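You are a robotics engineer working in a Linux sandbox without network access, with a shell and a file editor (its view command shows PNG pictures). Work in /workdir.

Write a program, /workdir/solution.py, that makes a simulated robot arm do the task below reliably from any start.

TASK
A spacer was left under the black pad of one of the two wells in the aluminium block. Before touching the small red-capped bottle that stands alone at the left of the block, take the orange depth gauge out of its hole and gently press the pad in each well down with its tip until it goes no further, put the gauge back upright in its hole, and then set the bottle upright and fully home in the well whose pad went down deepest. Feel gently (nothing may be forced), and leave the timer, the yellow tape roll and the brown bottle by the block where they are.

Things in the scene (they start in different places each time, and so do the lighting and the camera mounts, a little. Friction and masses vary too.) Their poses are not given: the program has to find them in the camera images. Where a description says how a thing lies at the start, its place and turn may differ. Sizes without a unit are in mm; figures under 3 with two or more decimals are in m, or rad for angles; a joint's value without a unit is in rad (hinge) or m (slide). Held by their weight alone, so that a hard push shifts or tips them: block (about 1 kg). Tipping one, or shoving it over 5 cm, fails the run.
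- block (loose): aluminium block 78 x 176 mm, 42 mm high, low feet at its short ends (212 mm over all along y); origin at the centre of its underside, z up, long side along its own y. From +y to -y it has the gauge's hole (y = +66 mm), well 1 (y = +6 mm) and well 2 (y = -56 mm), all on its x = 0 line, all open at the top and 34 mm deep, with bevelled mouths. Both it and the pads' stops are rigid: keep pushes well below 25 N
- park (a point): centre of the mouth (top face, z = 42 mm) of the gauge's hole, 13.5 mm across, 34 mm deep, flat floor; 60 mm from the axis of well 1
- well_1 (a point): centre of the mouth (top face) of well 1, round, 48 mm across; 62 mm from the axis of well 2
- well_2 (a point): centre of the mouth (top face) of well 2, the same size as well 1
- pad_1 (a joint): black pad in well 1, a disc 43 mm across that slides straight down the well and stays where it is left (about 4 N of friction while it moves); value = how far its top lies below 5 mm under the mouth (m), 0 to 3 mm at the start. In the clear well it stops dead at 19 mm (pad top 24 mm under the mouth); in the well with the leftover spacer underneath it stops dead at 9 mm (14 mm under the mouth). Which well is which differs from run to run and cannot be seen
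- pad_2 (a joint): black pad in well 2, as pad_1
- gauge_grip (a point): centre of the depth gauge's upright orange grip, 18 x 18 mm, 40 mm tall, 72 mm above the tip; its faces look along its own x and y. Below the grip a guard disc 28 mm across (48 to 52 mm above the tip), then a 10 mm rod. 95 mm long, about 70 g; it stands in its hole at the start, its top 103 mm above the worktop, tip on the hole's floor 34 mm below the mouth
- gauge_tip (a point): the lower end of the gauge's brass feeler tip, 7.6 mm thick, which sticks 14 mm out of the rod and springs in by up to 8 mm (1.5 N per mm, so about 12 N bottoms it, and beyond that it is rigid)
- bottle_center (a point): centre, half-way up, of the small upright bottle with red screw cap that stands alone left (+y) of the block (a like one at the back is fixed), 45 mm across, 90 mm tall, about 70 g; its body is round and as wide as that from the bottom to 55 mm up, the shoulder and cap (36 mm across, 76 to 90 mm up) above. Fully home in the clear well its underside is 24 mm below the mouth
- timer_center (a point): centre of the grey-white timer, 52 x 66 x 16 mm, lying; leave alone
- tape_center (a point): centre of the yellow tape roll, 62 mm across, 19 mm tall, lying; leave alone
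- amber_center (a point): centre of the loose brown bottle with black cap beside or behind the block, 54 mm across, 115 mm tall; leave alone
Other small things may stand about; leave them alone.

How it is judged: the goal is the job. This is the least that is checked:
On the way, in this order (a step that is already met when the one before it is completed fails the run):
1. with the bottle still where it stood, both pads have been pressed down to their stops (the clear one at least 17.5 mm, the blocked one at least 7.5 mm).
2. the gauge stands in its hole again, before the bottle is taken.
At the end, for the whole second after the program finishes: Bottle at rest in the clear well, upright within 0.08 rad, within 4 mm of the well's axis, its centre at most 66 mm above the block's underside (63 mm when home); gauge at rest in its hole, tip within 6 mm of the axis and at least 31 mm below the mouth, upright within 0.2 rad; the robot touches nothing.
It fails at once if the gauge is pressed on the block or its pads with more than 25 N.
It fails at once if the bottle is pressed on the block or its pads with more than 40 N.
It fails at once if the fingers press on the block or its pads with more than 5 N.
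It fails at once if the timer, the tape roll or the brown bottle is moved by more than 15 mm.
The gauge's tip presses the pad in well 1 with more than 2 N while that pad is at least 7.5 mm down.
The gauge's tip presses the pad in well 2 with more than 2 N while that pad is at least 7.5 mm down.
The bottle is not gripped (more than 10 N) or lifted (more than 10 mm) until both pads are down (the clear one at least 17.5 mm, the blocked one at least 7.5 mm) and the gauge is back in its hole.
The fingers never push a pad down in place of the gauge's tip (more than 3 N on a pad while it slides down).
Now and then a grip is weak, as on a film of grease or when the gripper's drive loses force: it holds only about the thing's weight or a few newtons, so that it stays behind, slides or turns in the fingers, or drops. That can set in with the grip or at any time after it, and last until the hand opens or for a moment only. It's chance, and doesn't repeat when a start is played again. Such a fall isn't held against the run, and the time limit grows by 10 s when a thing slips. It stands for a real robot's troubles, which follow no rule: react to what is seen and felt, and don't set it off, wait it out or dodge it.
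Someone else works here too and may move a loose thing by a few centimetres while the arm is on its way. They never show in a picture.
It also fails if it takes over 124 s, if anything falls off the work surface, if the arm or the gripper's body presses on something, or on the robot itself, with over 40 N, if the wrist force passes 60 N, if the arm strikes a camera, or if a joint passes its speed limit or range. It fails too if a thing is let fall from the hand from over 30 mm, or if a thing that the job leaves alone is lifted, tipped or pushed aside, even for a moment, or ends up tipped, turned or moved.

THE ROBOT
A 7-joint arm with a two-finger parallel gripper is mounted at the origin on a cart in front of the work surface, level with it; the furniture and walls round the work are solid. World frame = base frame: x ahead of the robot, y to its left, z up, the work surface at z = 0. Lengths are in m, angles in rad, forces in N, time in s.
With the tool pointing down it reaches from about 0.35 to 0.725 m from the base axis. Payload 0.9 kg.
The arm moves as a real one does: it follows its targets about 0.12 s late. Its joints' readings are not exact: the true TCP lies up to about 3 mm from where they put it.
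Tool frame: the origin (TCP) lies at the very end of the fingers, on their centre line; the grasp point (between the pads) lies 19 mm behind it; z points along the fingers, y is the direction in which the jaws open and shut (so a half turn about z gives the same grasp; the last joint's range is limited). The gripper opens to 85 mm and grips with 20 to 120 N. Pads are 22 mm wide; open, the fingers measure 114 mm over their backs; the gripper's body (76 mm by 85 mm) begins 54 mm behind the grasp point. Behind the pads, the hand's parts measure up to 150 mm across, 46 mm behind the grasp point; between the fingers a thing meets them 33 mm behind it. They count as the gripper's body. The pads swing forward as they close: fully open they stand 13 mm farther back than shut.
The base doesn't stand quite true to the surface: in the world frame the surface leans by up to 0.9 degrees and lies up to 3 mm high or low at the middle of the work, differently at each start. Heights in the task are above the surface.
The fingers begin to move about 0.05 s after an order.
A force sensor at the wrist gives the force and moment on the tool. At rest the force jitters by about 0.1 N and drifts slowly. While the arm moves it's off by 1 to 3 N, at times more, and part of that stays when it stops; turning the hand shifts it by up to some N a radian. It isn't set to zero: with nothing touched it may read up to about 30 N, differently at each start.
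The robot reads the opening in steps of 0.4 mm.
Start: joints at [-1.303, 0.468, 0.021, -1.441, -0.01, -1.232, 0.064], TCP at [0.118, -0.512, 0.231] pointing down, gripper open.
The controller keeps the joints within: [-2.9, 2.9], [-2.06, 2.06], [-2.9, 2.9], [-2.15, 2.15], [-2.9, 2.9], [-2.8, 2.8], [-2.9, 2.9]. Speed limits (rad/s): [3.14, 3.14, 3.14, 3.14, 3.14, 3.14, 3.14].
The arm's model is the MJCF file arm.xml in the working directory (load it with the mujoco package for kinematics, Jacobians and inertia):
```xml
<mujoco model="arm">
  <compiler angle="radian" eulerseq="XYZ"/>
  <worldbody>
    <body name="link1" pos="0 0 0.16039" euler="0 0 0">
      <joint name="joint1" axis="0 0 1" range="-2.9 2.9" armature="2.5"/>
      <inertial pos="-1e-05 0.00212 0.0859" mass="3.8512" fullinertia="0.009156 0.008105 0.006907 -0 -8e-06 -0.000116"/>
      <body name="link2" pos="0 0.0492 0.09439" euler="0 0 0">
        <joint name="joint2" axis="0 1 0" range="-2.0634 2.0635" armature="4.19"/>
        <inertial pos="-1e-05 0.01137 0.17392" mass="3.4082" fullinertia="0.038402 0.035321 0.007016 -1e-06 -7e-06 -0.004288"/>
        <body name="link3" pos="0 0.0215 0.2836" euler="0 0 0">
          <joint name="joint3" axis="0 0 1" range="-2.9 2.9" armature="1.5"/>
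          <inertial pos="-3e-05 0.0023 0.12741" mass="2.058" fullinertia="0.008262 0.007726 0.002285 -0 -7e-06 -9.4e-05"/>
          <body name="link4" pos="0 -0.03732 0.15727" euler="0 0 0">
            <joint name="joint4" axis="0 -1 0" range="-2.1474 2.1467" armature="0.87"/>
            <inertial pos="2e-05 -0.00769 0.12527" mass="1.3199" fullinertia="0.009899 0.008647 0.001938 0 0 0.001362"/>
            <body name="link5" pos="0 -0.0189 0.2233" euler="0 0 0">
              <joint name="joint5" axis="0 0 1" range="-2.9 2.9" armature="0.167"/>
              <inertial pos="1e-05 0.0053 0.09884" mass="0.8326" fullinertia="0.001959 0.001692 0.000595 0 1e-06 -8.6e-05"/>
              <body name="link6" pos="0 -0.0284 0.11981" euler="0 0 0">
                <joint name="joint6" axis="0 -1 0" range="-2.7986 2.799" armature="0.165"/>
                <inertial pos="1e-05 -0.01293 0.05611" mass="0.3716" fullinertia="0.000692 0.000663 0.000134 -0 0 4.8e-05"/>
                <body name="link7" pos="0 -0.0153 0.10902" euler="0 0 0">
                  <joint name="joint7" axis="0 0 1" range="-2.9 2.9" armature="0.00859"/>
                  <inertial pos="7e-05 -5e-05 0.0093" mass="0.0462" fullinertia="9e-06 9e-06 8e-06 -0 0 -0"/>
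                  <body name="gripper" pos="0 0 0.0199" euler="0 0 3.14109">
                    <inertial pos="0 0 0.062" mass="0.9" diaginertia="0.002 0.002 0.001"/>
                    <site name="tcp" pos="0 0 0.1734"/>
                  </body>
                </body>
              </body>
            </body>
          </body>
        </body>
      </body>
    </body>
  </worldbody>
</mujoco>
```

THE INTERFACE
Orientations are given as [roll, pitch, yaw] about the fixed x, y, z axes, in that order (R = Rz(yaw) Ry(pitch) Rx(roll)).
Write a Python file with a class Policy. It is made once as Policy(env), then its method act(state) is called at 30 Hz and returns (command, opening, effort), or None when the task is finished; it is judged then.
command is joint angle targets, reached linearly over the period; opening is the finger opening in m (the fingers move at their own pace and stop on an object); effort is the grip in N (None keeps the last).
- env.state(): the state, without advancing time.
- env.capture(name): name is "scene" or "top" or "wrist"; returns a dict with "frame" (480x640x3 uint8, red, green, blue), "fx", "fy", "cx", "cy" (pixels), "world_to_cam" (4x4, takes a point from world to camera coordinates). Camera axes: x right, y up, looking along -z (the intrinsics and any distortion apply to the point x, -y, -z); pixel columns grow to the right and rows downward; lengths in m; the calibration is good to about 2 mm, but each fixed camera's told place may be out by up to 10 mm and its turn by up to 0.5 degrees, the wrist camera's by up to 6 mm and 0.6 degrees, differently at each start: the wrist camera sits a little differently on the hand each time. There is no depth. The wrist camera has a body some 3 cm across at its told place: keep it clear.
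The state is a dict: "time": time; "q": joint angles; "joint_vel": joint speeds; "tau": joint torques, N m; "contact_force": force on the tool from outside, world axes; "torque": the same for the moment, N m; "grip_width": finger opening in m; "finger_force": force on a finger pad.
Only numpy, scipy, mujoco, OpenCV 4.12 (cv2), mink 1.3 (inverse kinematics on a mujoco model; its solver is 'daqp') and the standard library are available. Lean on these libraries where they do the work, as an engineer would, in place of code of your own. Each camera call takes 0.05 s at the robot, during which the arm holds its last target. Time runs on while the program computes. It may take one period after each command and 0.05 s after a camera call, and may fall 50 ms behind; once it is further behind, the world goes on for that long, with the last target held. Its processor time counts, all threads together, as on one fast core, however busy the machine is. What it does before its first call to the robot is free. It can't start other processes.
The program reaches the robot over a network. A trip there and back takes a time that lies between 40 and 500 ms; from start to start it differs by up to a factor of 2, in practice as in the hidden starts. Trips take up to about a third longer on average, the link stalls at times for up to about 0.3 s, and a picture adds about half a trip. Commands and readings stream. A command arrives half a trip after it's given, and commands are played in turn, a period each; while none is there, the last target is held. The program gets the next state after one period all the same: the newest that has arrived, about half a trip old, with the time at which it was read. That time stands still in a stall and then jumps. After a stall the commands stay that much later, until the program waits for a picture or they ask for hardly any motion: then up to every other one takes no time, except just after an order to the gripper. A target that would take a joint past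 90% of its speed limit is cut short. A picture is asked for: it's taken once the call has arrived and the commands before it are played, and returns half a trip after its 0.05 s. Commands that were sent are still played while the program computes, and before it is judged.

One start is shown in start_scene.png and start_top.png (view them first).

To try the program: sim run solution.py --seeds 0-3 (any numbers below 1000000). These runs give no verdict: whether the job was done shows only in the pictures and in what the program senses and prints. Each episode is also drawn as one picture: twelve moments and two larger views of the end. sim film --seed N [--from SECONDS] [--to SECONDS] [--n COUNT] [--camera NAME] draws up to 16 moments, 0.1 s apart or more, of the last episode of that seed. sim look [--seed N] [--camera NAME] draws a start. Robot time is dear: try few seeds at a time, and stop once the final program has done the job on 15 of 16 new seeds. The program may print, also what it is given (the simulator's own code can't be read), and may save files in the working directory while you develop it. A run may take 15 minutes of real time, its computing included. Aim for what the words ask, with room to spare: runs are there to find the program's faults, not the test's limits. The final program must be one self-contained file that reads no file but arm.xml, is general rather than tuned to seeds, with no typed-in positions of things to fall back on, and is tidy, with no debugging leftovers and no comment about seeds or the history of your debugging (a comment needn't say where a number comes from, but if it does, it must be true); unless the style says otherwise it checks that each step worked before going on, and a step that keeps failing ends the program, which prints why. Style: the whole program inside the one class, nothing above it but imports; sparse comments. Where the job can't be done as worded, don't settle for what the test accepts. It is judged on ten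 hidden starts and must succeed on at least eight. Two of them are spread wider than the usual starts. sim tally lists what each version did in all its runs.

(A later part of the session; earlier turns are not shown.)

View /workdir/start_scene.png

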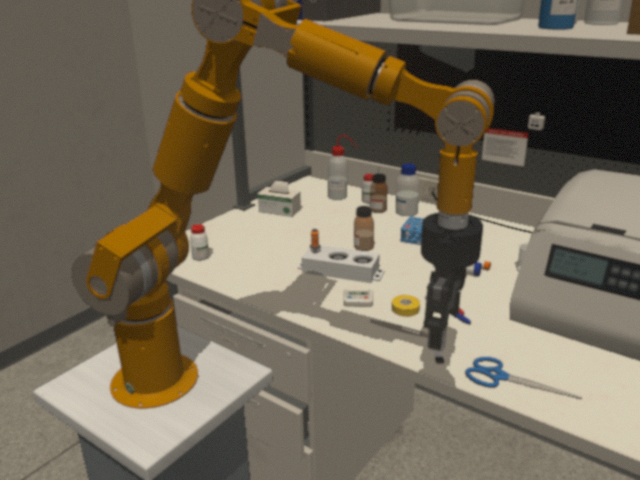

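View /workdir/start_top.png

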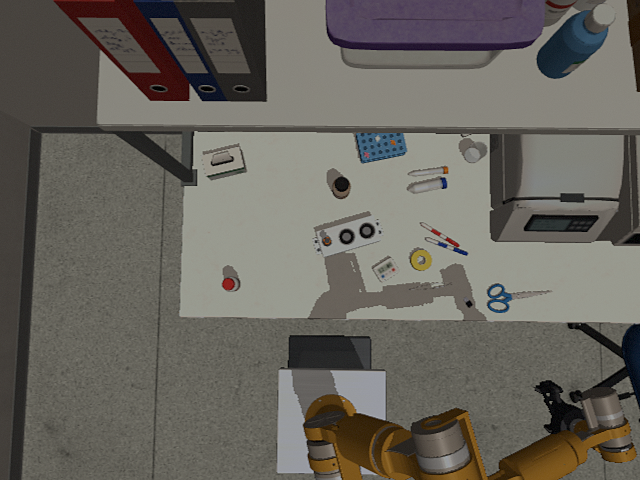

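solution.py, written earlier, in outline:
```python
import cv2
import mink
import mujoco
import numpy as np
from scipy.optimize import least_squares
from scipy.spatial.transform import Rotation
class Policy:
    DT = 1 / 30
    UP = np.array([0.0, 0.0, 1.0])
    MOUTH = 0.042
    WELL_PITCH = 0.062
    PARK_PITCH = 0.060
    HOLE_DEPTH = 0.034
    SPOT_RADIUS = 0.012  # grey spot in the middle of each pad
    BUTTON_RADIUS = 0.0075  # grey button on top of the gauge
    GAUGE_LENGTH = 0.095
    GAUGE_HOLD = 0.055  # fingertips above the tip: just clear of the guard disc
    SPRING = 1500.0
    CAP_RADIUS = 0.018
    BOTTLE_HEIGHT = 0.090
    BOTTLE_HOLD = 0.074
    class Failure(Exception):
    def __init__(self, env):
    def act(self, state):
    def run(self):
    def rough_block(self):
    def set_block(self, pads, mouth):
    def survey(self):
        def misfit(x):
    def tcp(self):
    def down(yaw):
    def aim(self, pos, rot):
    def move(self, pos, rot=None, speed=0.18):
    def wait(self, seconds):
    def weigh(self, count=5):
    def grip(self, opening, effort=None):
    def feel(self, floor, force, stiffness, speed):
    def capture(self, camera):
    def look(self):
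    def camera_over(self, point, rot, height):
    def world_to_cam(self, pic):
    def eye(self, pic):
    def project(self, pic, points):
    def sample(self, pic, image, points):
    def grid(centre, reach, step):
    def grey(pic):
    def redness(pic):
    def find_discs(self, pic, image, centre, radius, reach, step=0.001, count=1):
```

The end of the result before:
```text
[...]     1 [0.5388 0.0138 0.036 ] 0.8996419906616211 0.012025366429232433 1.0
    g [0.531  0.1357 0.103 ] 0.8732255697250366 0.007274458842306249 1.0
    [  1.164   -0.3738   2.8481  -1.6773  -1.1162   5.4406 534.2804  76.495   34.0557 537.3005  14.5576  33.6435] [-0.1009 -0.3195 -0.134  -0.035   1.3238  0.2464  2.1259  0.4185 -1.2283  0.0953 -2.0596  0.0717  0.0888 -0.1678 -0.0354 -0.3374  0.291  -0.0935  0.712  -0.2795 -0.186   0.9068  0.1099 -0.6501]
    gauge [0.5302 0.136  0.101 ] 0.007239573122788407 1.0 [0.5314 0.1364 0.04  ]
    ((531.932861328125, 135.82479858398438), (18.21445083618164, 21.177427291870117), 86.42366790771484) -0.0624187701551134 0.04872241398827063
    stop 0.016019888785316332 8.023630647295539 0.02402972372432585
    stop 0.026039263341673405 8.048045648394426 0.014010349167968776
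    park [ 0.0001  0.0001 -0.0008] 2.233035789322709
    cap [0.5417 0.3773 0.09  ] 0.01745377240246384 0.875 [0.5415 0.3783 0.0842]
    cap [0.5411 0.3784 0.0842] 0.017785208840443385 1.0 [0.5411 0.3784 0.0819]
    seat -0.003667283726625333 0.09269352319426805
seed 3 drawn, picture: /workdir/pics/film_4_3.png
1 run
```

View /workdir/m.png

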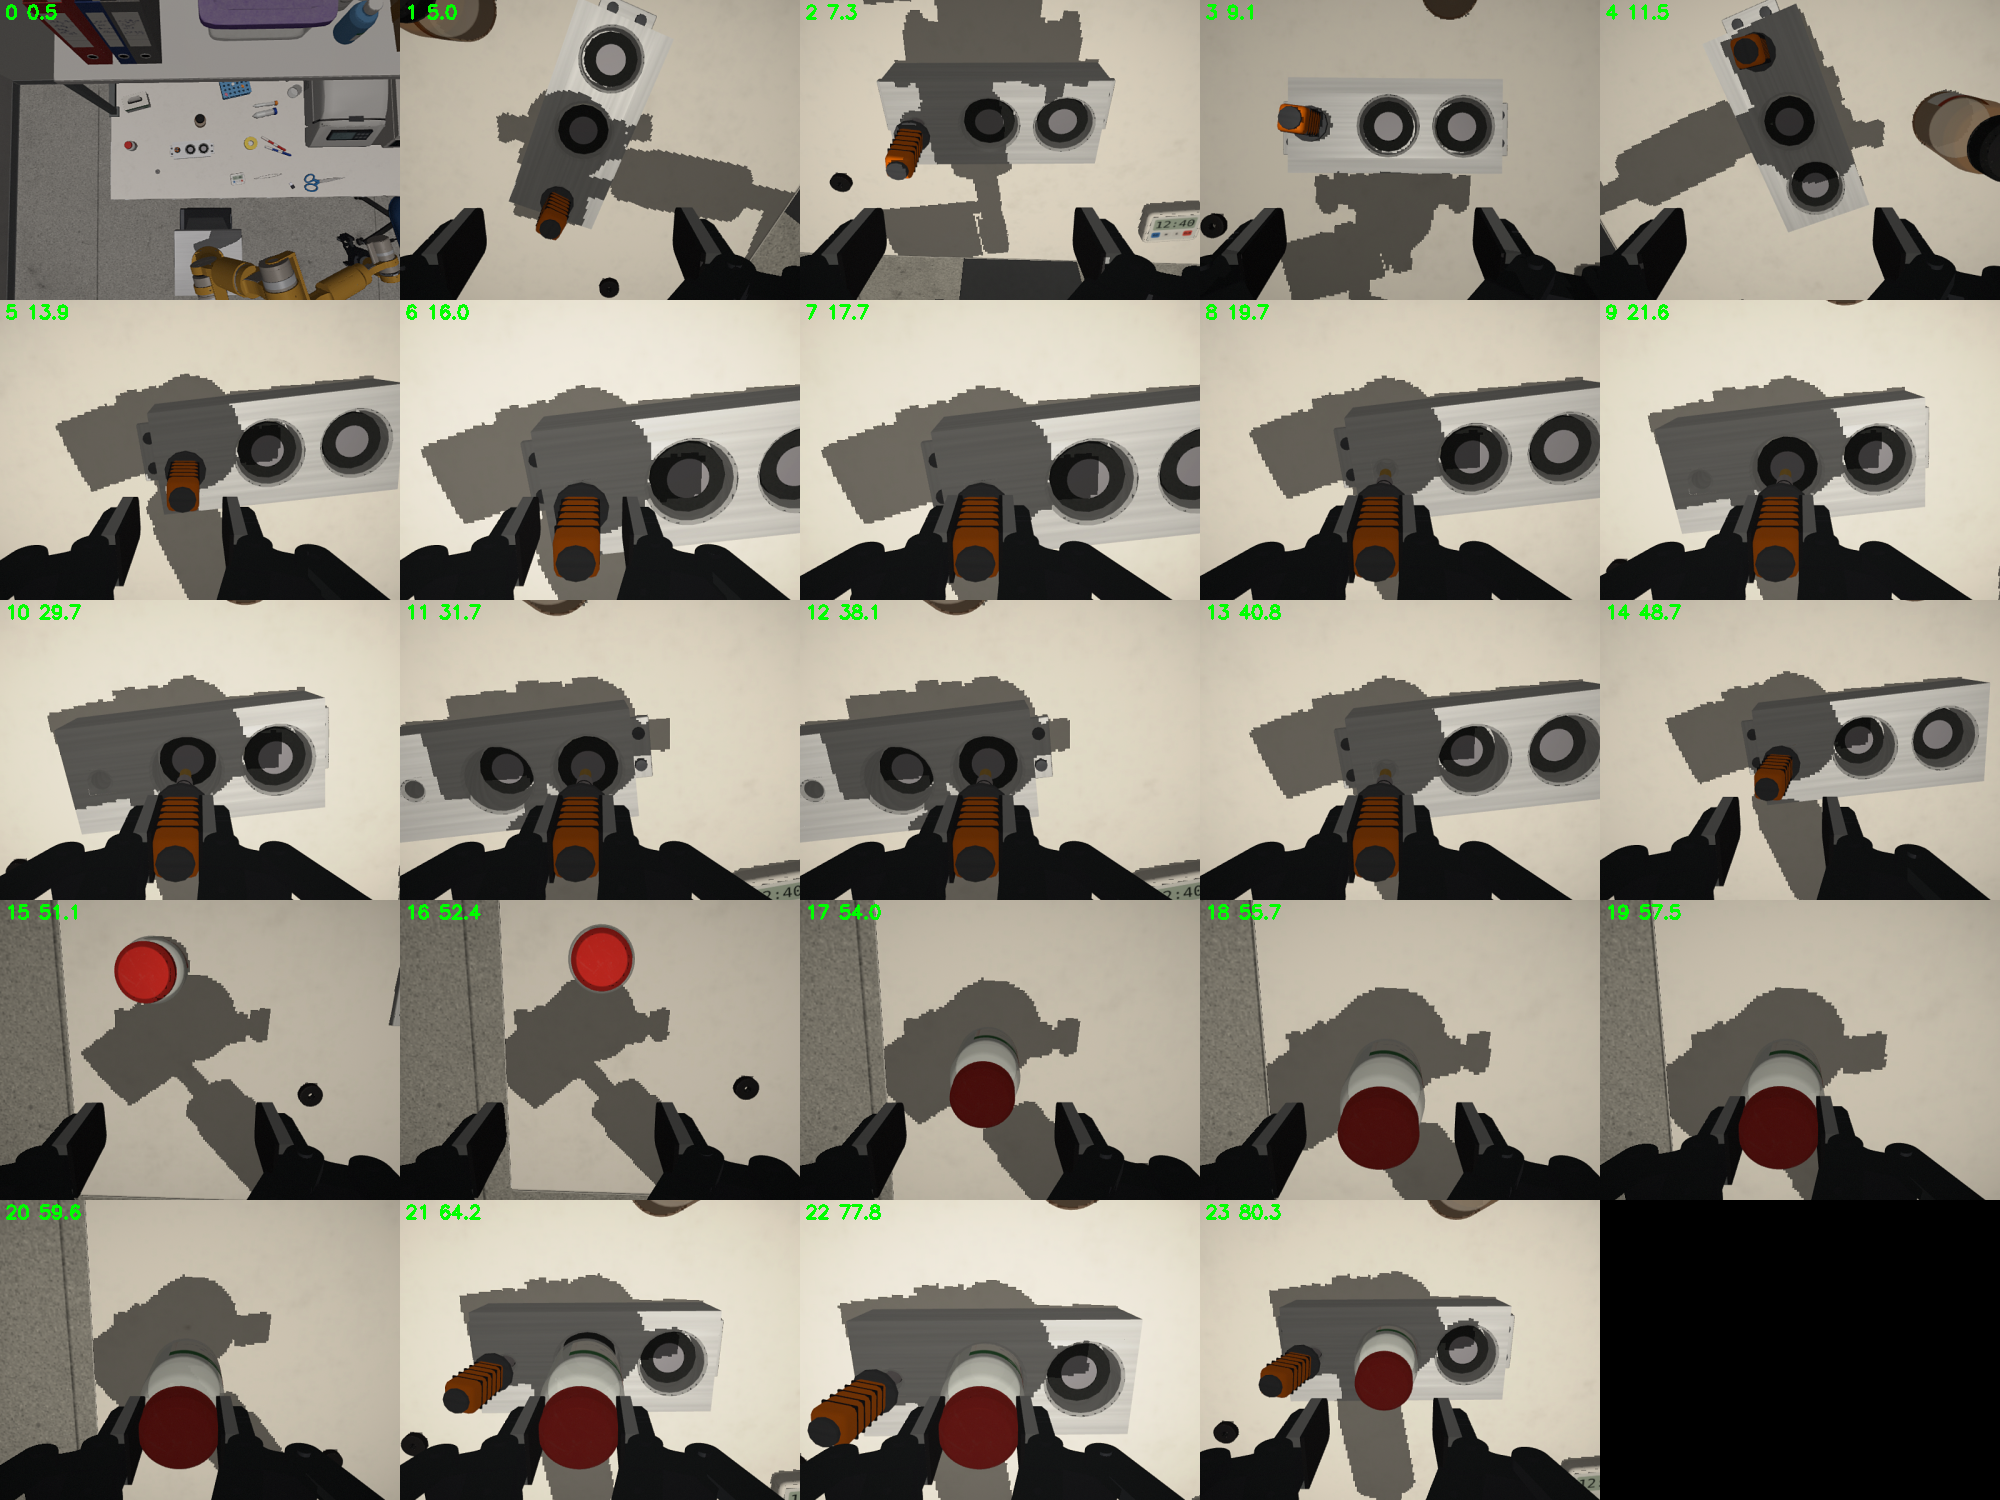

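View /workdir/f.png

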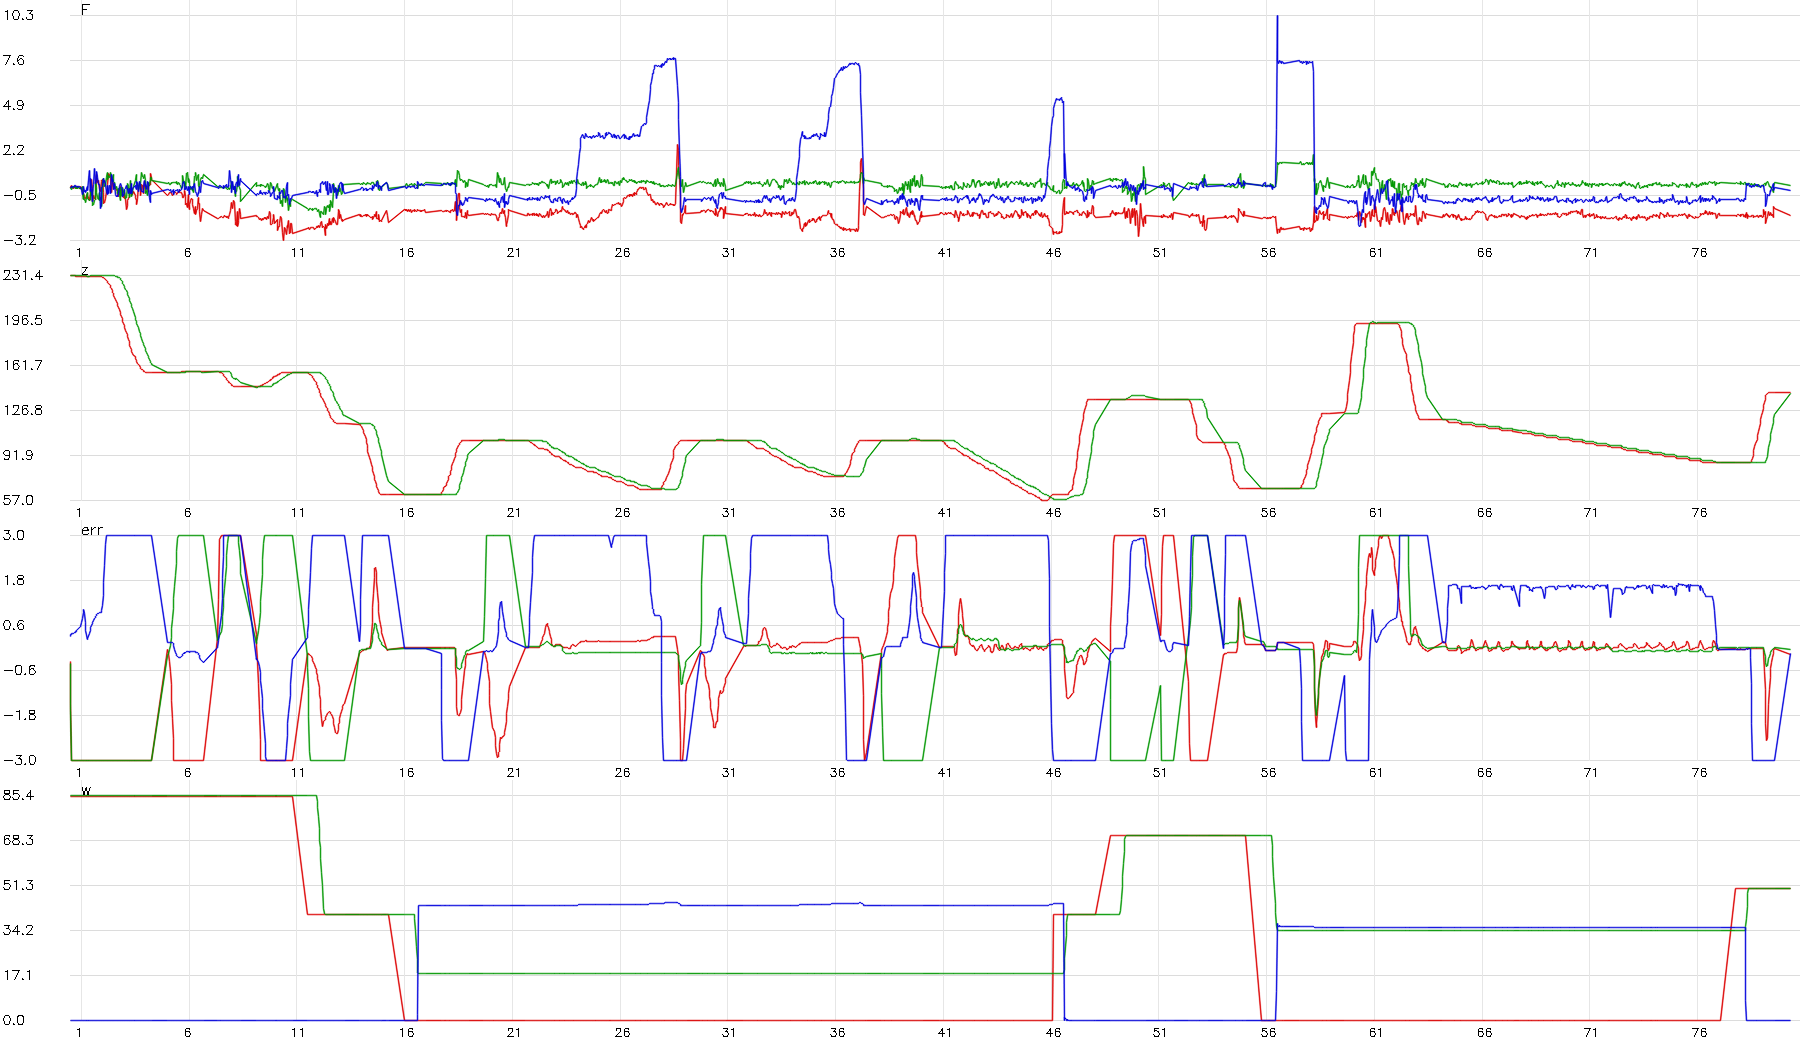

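```bash
cd /workdir; cat > off.py <<'E'
import pickle,numpy as np,cv2,glob,time
from solution import Policy
from scipy.optimize import least_squares
np.set_printoptions(precision=2,suppress=True,linewidth=200)
def load(tag):
    P,L,K=pickle.load(open('d/r%s.pkl'%tag,'rb')); s=Policy.__new__(Policy); s.__dict__.update(K); return s,P,L
E
cat > t.py <<'E'
from off import *
s,P,L=load(140541259)
def tri(ids,ch,c0,r0,mask=None):
    R=[]
    for i in ids:
        p=P[i]; img=ch(p); c,sc=s.find_discs(p,img,c0,r0,.01,.0005)[0]; c,r,q=s.fit_disc(p,img,c,r0); print(i,c*1e3,round(r*1e3,2),round(q,2),round(sc,2)); R.append((s.eye(p),c))
    f=least_squares(lambda x:np.ravel([np.cross(x-e,(c-e)/np.linalg.norm(c-e)) for e,c in R])*1e3,c0); print(f.x*1e3,f.fun)
tri([1,2,3,4,5,6],lambda p:-s.redness(p),s.gauge_top,.0073)
tri([7,8,14],lambda p:-s.redness(p),s.gauge_top,.0073)
tri([16,17,18,19],s.redness,np.array([.5411,.3784,.087]),.0172)
tri([23],s.redness,np.array([.534,.076,.105]),.0172)
for p in P: print(p['t'],p['tcp'][0]*1e3,p['st']['contact_force'])
cv2.imwrite('m.png',np.vstack([np.hstack([cv2.resize(P[i]['frame'][220:470,200:360,::-1],None,fx=3,fy=3,interpolation=cv2.INTER_CUBIC).astype(int)*2 for i in (8,9,13,21)]),np.hstack([cv2.resize(np.dstack([s.redness(P[i])]*3)[220:470,200:360]*400,None,fx=3,fy=3) for i in (8,9,13,21)])]).clip(0,255))
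E
python t.py
```

View /workdir/m.png

View /workdir/pics/film_4_3.png

```text
1 [529.81 135.43 101.05] 7.4 1.0 0.78
2 [530.9  135.71 101.05] 7.47 0.85 0.67
3 [530.11 135.58 101.05] 7.32 1.0 0.83
4 [530.17 136.04 101.05] 7.24 1.0 0.88
5 [529.77 135.84 101.05] 7.35 0.94 0.79
6 [529.85 135.34 101.05] 7.53 0.99 0.74
[529.96 135.78 100.64] [-0.09  0.15  0.1   0.06 -0.48 -0.23 -0.05 -0.18 -0.07  0.29 -0.15 -0.05  0.09  0.34 -0.01 -0.31  0.33  0.27]
7 [530.   135.5  101.05] 7.49 0.94 0.76
8 [527.17 131.64 101.05] 6.38 0.43 0.22
14 [528.99 146.6  101.05] 7.18 0.94 0.72
[534.55 136.59 111.92] [-2.15 -2.6   1.16 -5.1   1.5   2.78  7.69  0.95 -3.06]
16 [541.07 378.39  87.  ] 17.52 1.0 0.91
17 [541.76 378.45  87.  ] 17.46 0.69 0.64
18 [541.94 378.13  87.  ] 17.5 0.69 0.62
19 [541.97 377.9   87.  ] 17.36 0.67 0.65
[541.05 378.27  85.49] [ 0.11 -0.01 -0.    0.22 -0.   -0.1  -0.05  0.02  0.03 -0.25 -0.01  0.15]
23 [535.31  76.97 105.  ] 17.33 0.68 0.66
[533.64  77.14 100.91] [-0. -0.  0.]
0.4667 [ 117.55 -511.33  230.99] [ 5.94 -0.15  0.35]
5.0083 [523.6   87.92 156.13] [5.46 0.06 0.2 ]
7.3167 [549.15  77.34 156.49] [ 4.09 -0.14  0.34]
9.1083 [480.7   72.36 144.44] [ 4.22  0.12 -0.15]
11.4667 [527.15  55.77 156.2 ] [ 3.45 -1.42  0.02]
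13.9083 [530.02 135.96 116.05] [4.31 0.05 0.2 ]
15.9833 [530.18 136.02  61.02] [ 4.6 -0.1  0.4]
17.7 [530.19 136.02  61.03] [4.55 0.03 0.47]
19.675 [530.1  135.99 102.96] [ 4.33  0.01 -0.4 ]
21.6083 [534.28  76.52 103.05] [ 4.24 -0.04 -0.4 ]
29.725 [534.2   76.32 102.89] [ 4.44  0.15 -0.4 ]
31.7333 [537.34  14.61 103.17] [ 4.25  0.02 -0.51]
38.1167 [537.15  14.54 102.77] [ 4.11  0.03 -0.68]
40.8083 [530.19 136.04 103.04] [ 4.31 -0.15 -0.44]
48.7333 [529.99 136.03 134.84] [4.21 0.36 0.43]
51.0833 [477.55 352.76 135.17] [ 4.17 -0.04  0.34]
52.3917 [468.61 385.63 134.8 ] [4.23 0.12 0.2 ]
53.9917 [540.86 378.46 101.68] [4.12 0.02 0.46]
55.7417 [541.13 378.54  65.97] [ 4.08 -0.06  0.47]
57.5083 [541.19 378.33  66.02] [3.57 1.27 7.87]
59.6167 [541.09 378.21 123.99] [ 4.12 -0.12 -0.46]
64.1583 [534.43  76.52 119.19] [ 4.14  0.01 -0.53]
77.7583 [534.24  76.48  85.97] [ 4.24  0.05 -0.37]
80.2833 [534.1   76.45 139.84] [ 4.26 -0.09  0.14]
[ WARN:0@1.088] global loadsave.cpp:1063 imwrite_ Unsupported depth image for selected encoder is fallbacked to CV_8U.
```

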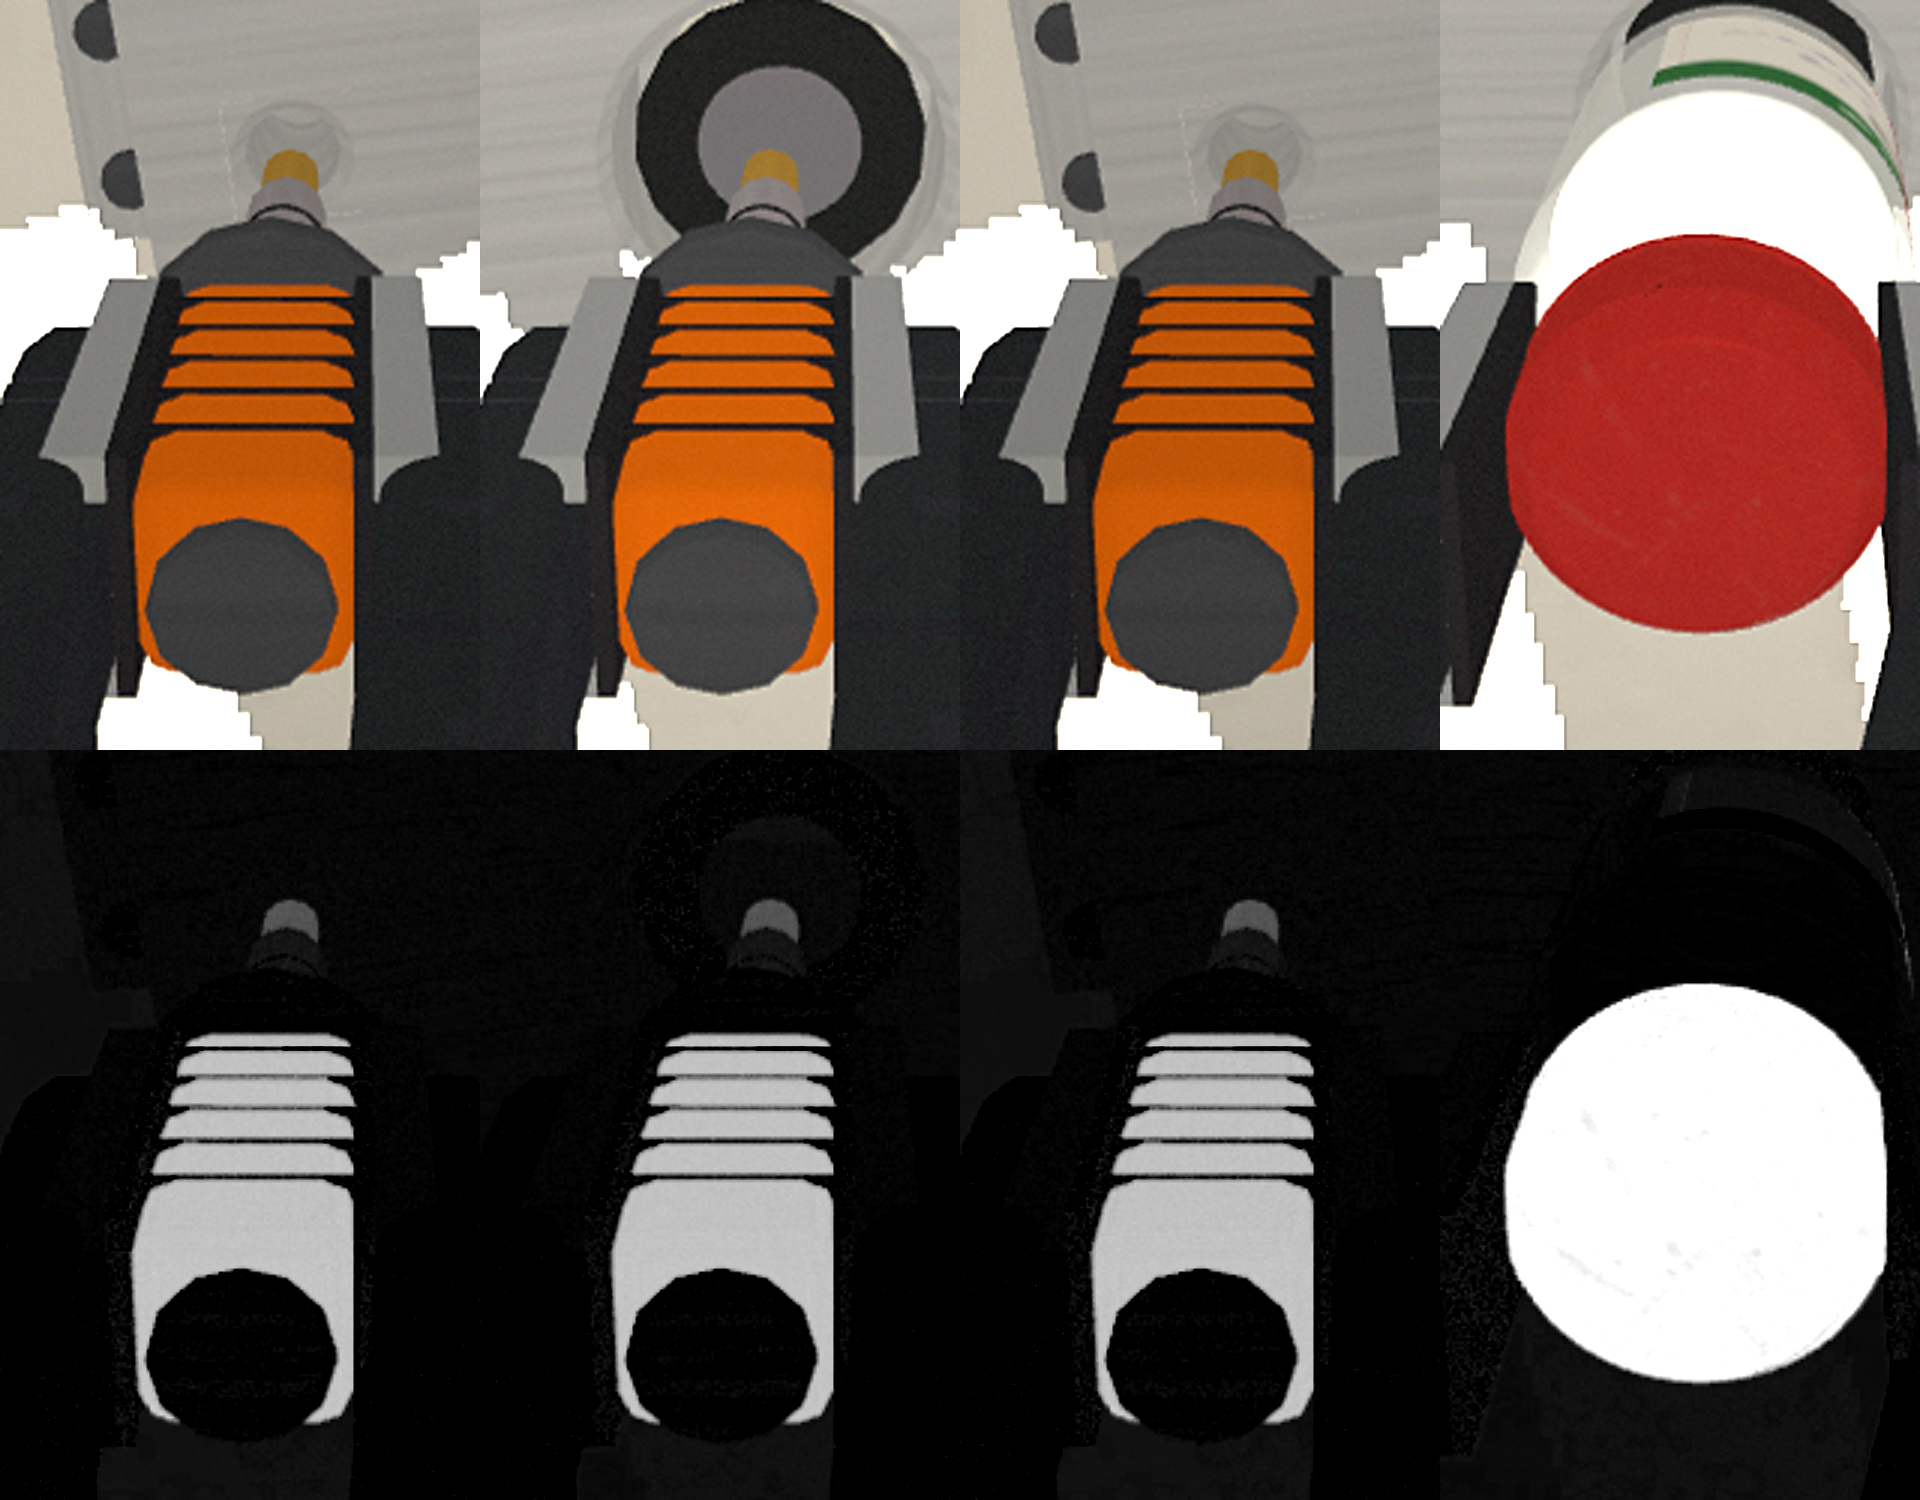

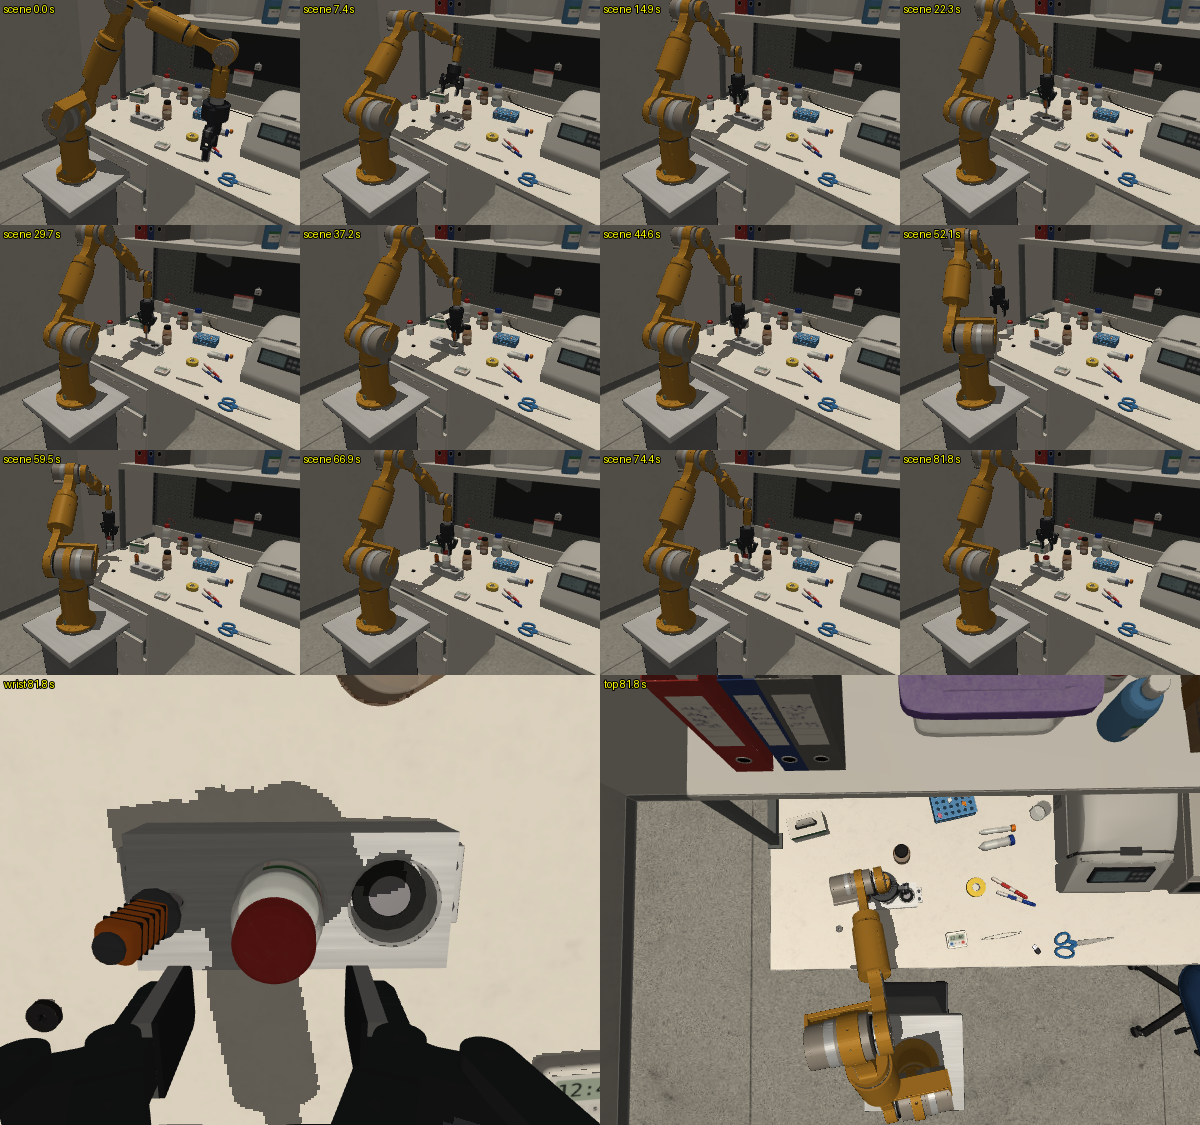

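```bash
cd /workdir; cat > t.py <<'E'
from off import *
s,P,L=load(140541259)
a=np.linspace(0,2*np.pi,48,endpoint=False); D=np.c_[np.cos(a),np.sin(a)]
def tint(p,lo,hi):
    r,g,b=cv2.split(cv2.resize(p['frame'],None,fx=2,fy=2).astype(np.float32)); h=(g-b)/np.maximum(r-b,1)
    return (((r-b)/(r+15)>.4)&(h>lo)&(h<hi)).astype(np.uint8)
H={}
for i in range(15,24):
    c=max(cv2.findContours(tint(P[i],-.25,.18),0,1)[0],key=cv2.contourArea)[:,0]/2-.25; H[i]=(c@D.T).max(0)
def mod(i,c,r,t,b):
    ring=np.c_[D*r,0*a]; return (s.project(P[i],np.r_[c+ring-[0,0,t],c+ring-[0,0,b]])@D.T).max(0)-H[i]
f=least_squares(lambda x:np.ravel([mod(i,x[:3],x[3],.001,x[4]) for i in (15,16,17,18)]),[.541,.378,.087,.0176,.014],x_scale=1e-3); print(f.x*1e3,f.fun.std())
for i in H:
    g=least_squares(lambda x:mod(i,x,f.x[3],.001,f.x[4]),P[i]['tcp'][0],x_scale=1e-3,loss='cauchy',f_scale=.5); print(i,g.x*1e3,(g.x-P[i]['tcp'][0])*1e3,g.fun.std())
for i in (7,8,9,10,11,12,13):
    o=np.argwhere(tint(P[i],.22,.55))/2-.25; b=np.argwhere(tint(P[i],.58,.85)[:640,400:800])/2-.25
    pos,R=P[i]['tcp']; pr=lambda x,h,y=0:s.project(P[i],pos+R@np.array([x,y,55-h])/1e3)
    print(i,o.min(0),o.max(0),b.min(0) if len(b) else 0,len(b),[round(pr(*k)[1],1) for k in((3.8,-.4),(9,52),(-9,90),(7.4,92))],pr(0,90,9)-pr(0,90,-9), o[abs(o[:,1]-280)<2].max(0))
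for l in L:
    if 26.8<l[0]['time']<28.8 or 45.6<l[0]['time']<47: print(round(l[0]['time'],2),round(l[1][2]*1e3,2),round(l[2][2]*1e3,2),l[0]['contact_force'],l[0]['grip_width'])
E
python t.py | awk 'NR<18||NR%3==0'; for s in 7 8 9 10 11 12 13 14 15 16 17 18; do sim look --seed $s --camera top; done | awk '{print $2}' > l.txt; python -c "
import cv2,numpy as np
c=[cv2.resize(cv2.imread(f.strip())[110:330,160:520],None,fx=1.7,fy=1.7,interpolation=cv2.INTER_CUBIC) for f in open('l.txt')]
cv2.imwrite('m.png',np.vstack([np.hstack(c[i:i+3]) for i in (0,3,6,9)]))"
```

View /workdir/m.png

```text
[541.23 378.34  86.7   17.68  11.83] 0.45500888186640615
15 [541.46 378.23  87.06] [ 63.91  25.46 -48.1 ] 0.26341907000327003
16 [541.05 378.38  86.48] [ 72.44  -7.25 -48.32] 0.13861940376453408
17 [541.14 378.51  86.46] [  0.28   0.05 -15.22] 0.25937787967665893
18 [541.24 378.2   86.77] [ 0.11 -0.33 20.81] 0.28353962334122895
19 [541.53 377.98  86.95] [ 0.34 -0.35 20.93] 0.5837832282301267
20 [541.47 377.9  144.72] [ 0.37 -0.31 20.73] 0.5966118883243178
21 [534.81  76.17 140.27] [ 0.38 -0.35 21.08] 0.6300934474051154
22 [534.65  76.15 107.03] [ 0.41 -0.34 21.06] 0.6220114788608656
23 [534.22  77.06 103.01] [  0.12   0.6  -36.83] 0.21808245100389242
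7 [314.25 243.25] [443.75 317.75] 0 0 [np.float64(269.3), np.float64(309.6), np.float64(440.0), np.float64(385.9)] [74.74 -0.39] [392.25 281.75]
8 [314.25 243.25] [443.75 317.75] [269.75  87.25] 594 [np.float64(269.5), np.float64(309.7), np.float64(440.2), np.float64(386.0)] [74.73 -0.39] [392.25 281.75]
9 [ -0.25 243.25] [443.75 407.75] [269.75  87.25] 603 [np.float64(269.4), np.float64(309.6), np.float64(440.1), np.float64(385.9)] [74.73 -0.4 ] [392.25 281.75]
10 [ -0.25 243.75] [443.75 407.75] [269.75  86.75] 614 [np.float64(269.2), np.float64(309.5), np.float64(440.0), np.float64(385.8)] [74.79 -0.4 ] [392.25 281.75]
11 [ -0.25 226.25] [443.75 317.75] [269.75  87.25] 605 [np.float64(269.3), np.float64(309.5), np.float64(440.0), np.float64(385.8)] [74.74 -0.4 ] [392.25 281.75]
12 [  4.25 207.75] [443.75 317.75] [269.75  87.25] 605 [np.float64(269.1), np.float64(309.3), np.float64(439.9), np.float64(385.6)] [74.83 -0.4 ] [392.25 281.75]
13 [314.25 243.25] [443.75 317.75] [269.75  87.25] 596 [np.float64(269.3), np.float64(309.6), np.float64(440.0), np.float64(385.9)] [74.75 -0.39] [392.25 281.75]
26.82 66.25 69.7 [5.77 0.09 3.48] 0.017531
26.92 65.18 68.69 [5.94 0.15 3.38] 0.017531
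27.03 65.18 68.31 [5.9  0.18 4.02] 0.017531
27.12 65.18 68.29 [5.82 0.2  4.15] 0.017531
27.21 65.18 68.17 [5.73 0.18 4.21] 0.017531
27.34 65.12 67.2 [5.48 0.11 5.52] 0.017531
27.45 64.99 66.34 [5.16 0.15 6.63] 0.017531
27.52 64.84 65.86 [5.04 0.05 7.11] 0.017531
27.61 64.84 65.7 [5.1  0.08 7.59] 0.017531
27.74 64.84 65.69 [5.   0.02 7.51] 0.017531
27.84 64.84 65.68 [4.92 0.05 7.53] 0.017531
27.93 65.39 65.67 [ 4.96 -0.15  7.5 ] 0.017531
27.96 68.06 65.66 [ 4.89 -0.09  7.72] 0.017531
28.11 72.41 65.52 [ 4.9  -0.11  7.82] 0.017531
28.24 77.9 65.41 [ 4.86 -0.01  7.97] 0.017531
28.35 83.94 65.41 [ 4.96 -0.07  8.02] 0.017531
28.45 89.99 65.41 [ 4.87 -0.05  7.97] 0.017531
28.49 95.47 65.41 [ 4.9  -0.07  7.96] 0.017531
28.65 99.83 66.05 [8.49 0.72 6.38] 0.017531
28.74 102.49 68.98 [6.49 0.35 2.52] 0.017531
45.66 57.05 61.9 [ 4.21  0.07 -0.15] 0.017531
45.73 57.05 61.35 [ 4.2  -0.08  0.03] 0.017531
45.84 57.05 60.5 [4.05 0.01 1.32] 0.017531
45.94 59.05 59.62 [ 3.65 -0.13  2.66] 0.017531
46.06 61.05 58.32 [ 3.48 -0.37  4.44] 0.017531
46.16 61.05 57.63 [ 3.24 -0.4   5.25] 0.017531
46.27 61.05 57.49 [ 3.18 -0.54  5.56] 0.017531
46.37 61.05 57.49 [ 3.27 -0.38  5.55] 0.017531
46.46 61.05 57.49 [ 3.27 -0.44  5.69] 0.017531
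46.54 61.05 57.51 [4.29 0.05 5.37] 0.017531
46.63 61.05 57.48 [ 4.33 -0.27  2.37] 0.023499000000000003
46.76 61.05 57.88 [4.34 0.15 0.46] 0.039538000000000004
46.78 61.33 58.1 [ 4.34 -0.02  0.45] 0.039911
46.97 65.15 59.6 [ 4.44 -0.07  0.33] 0.039911
```

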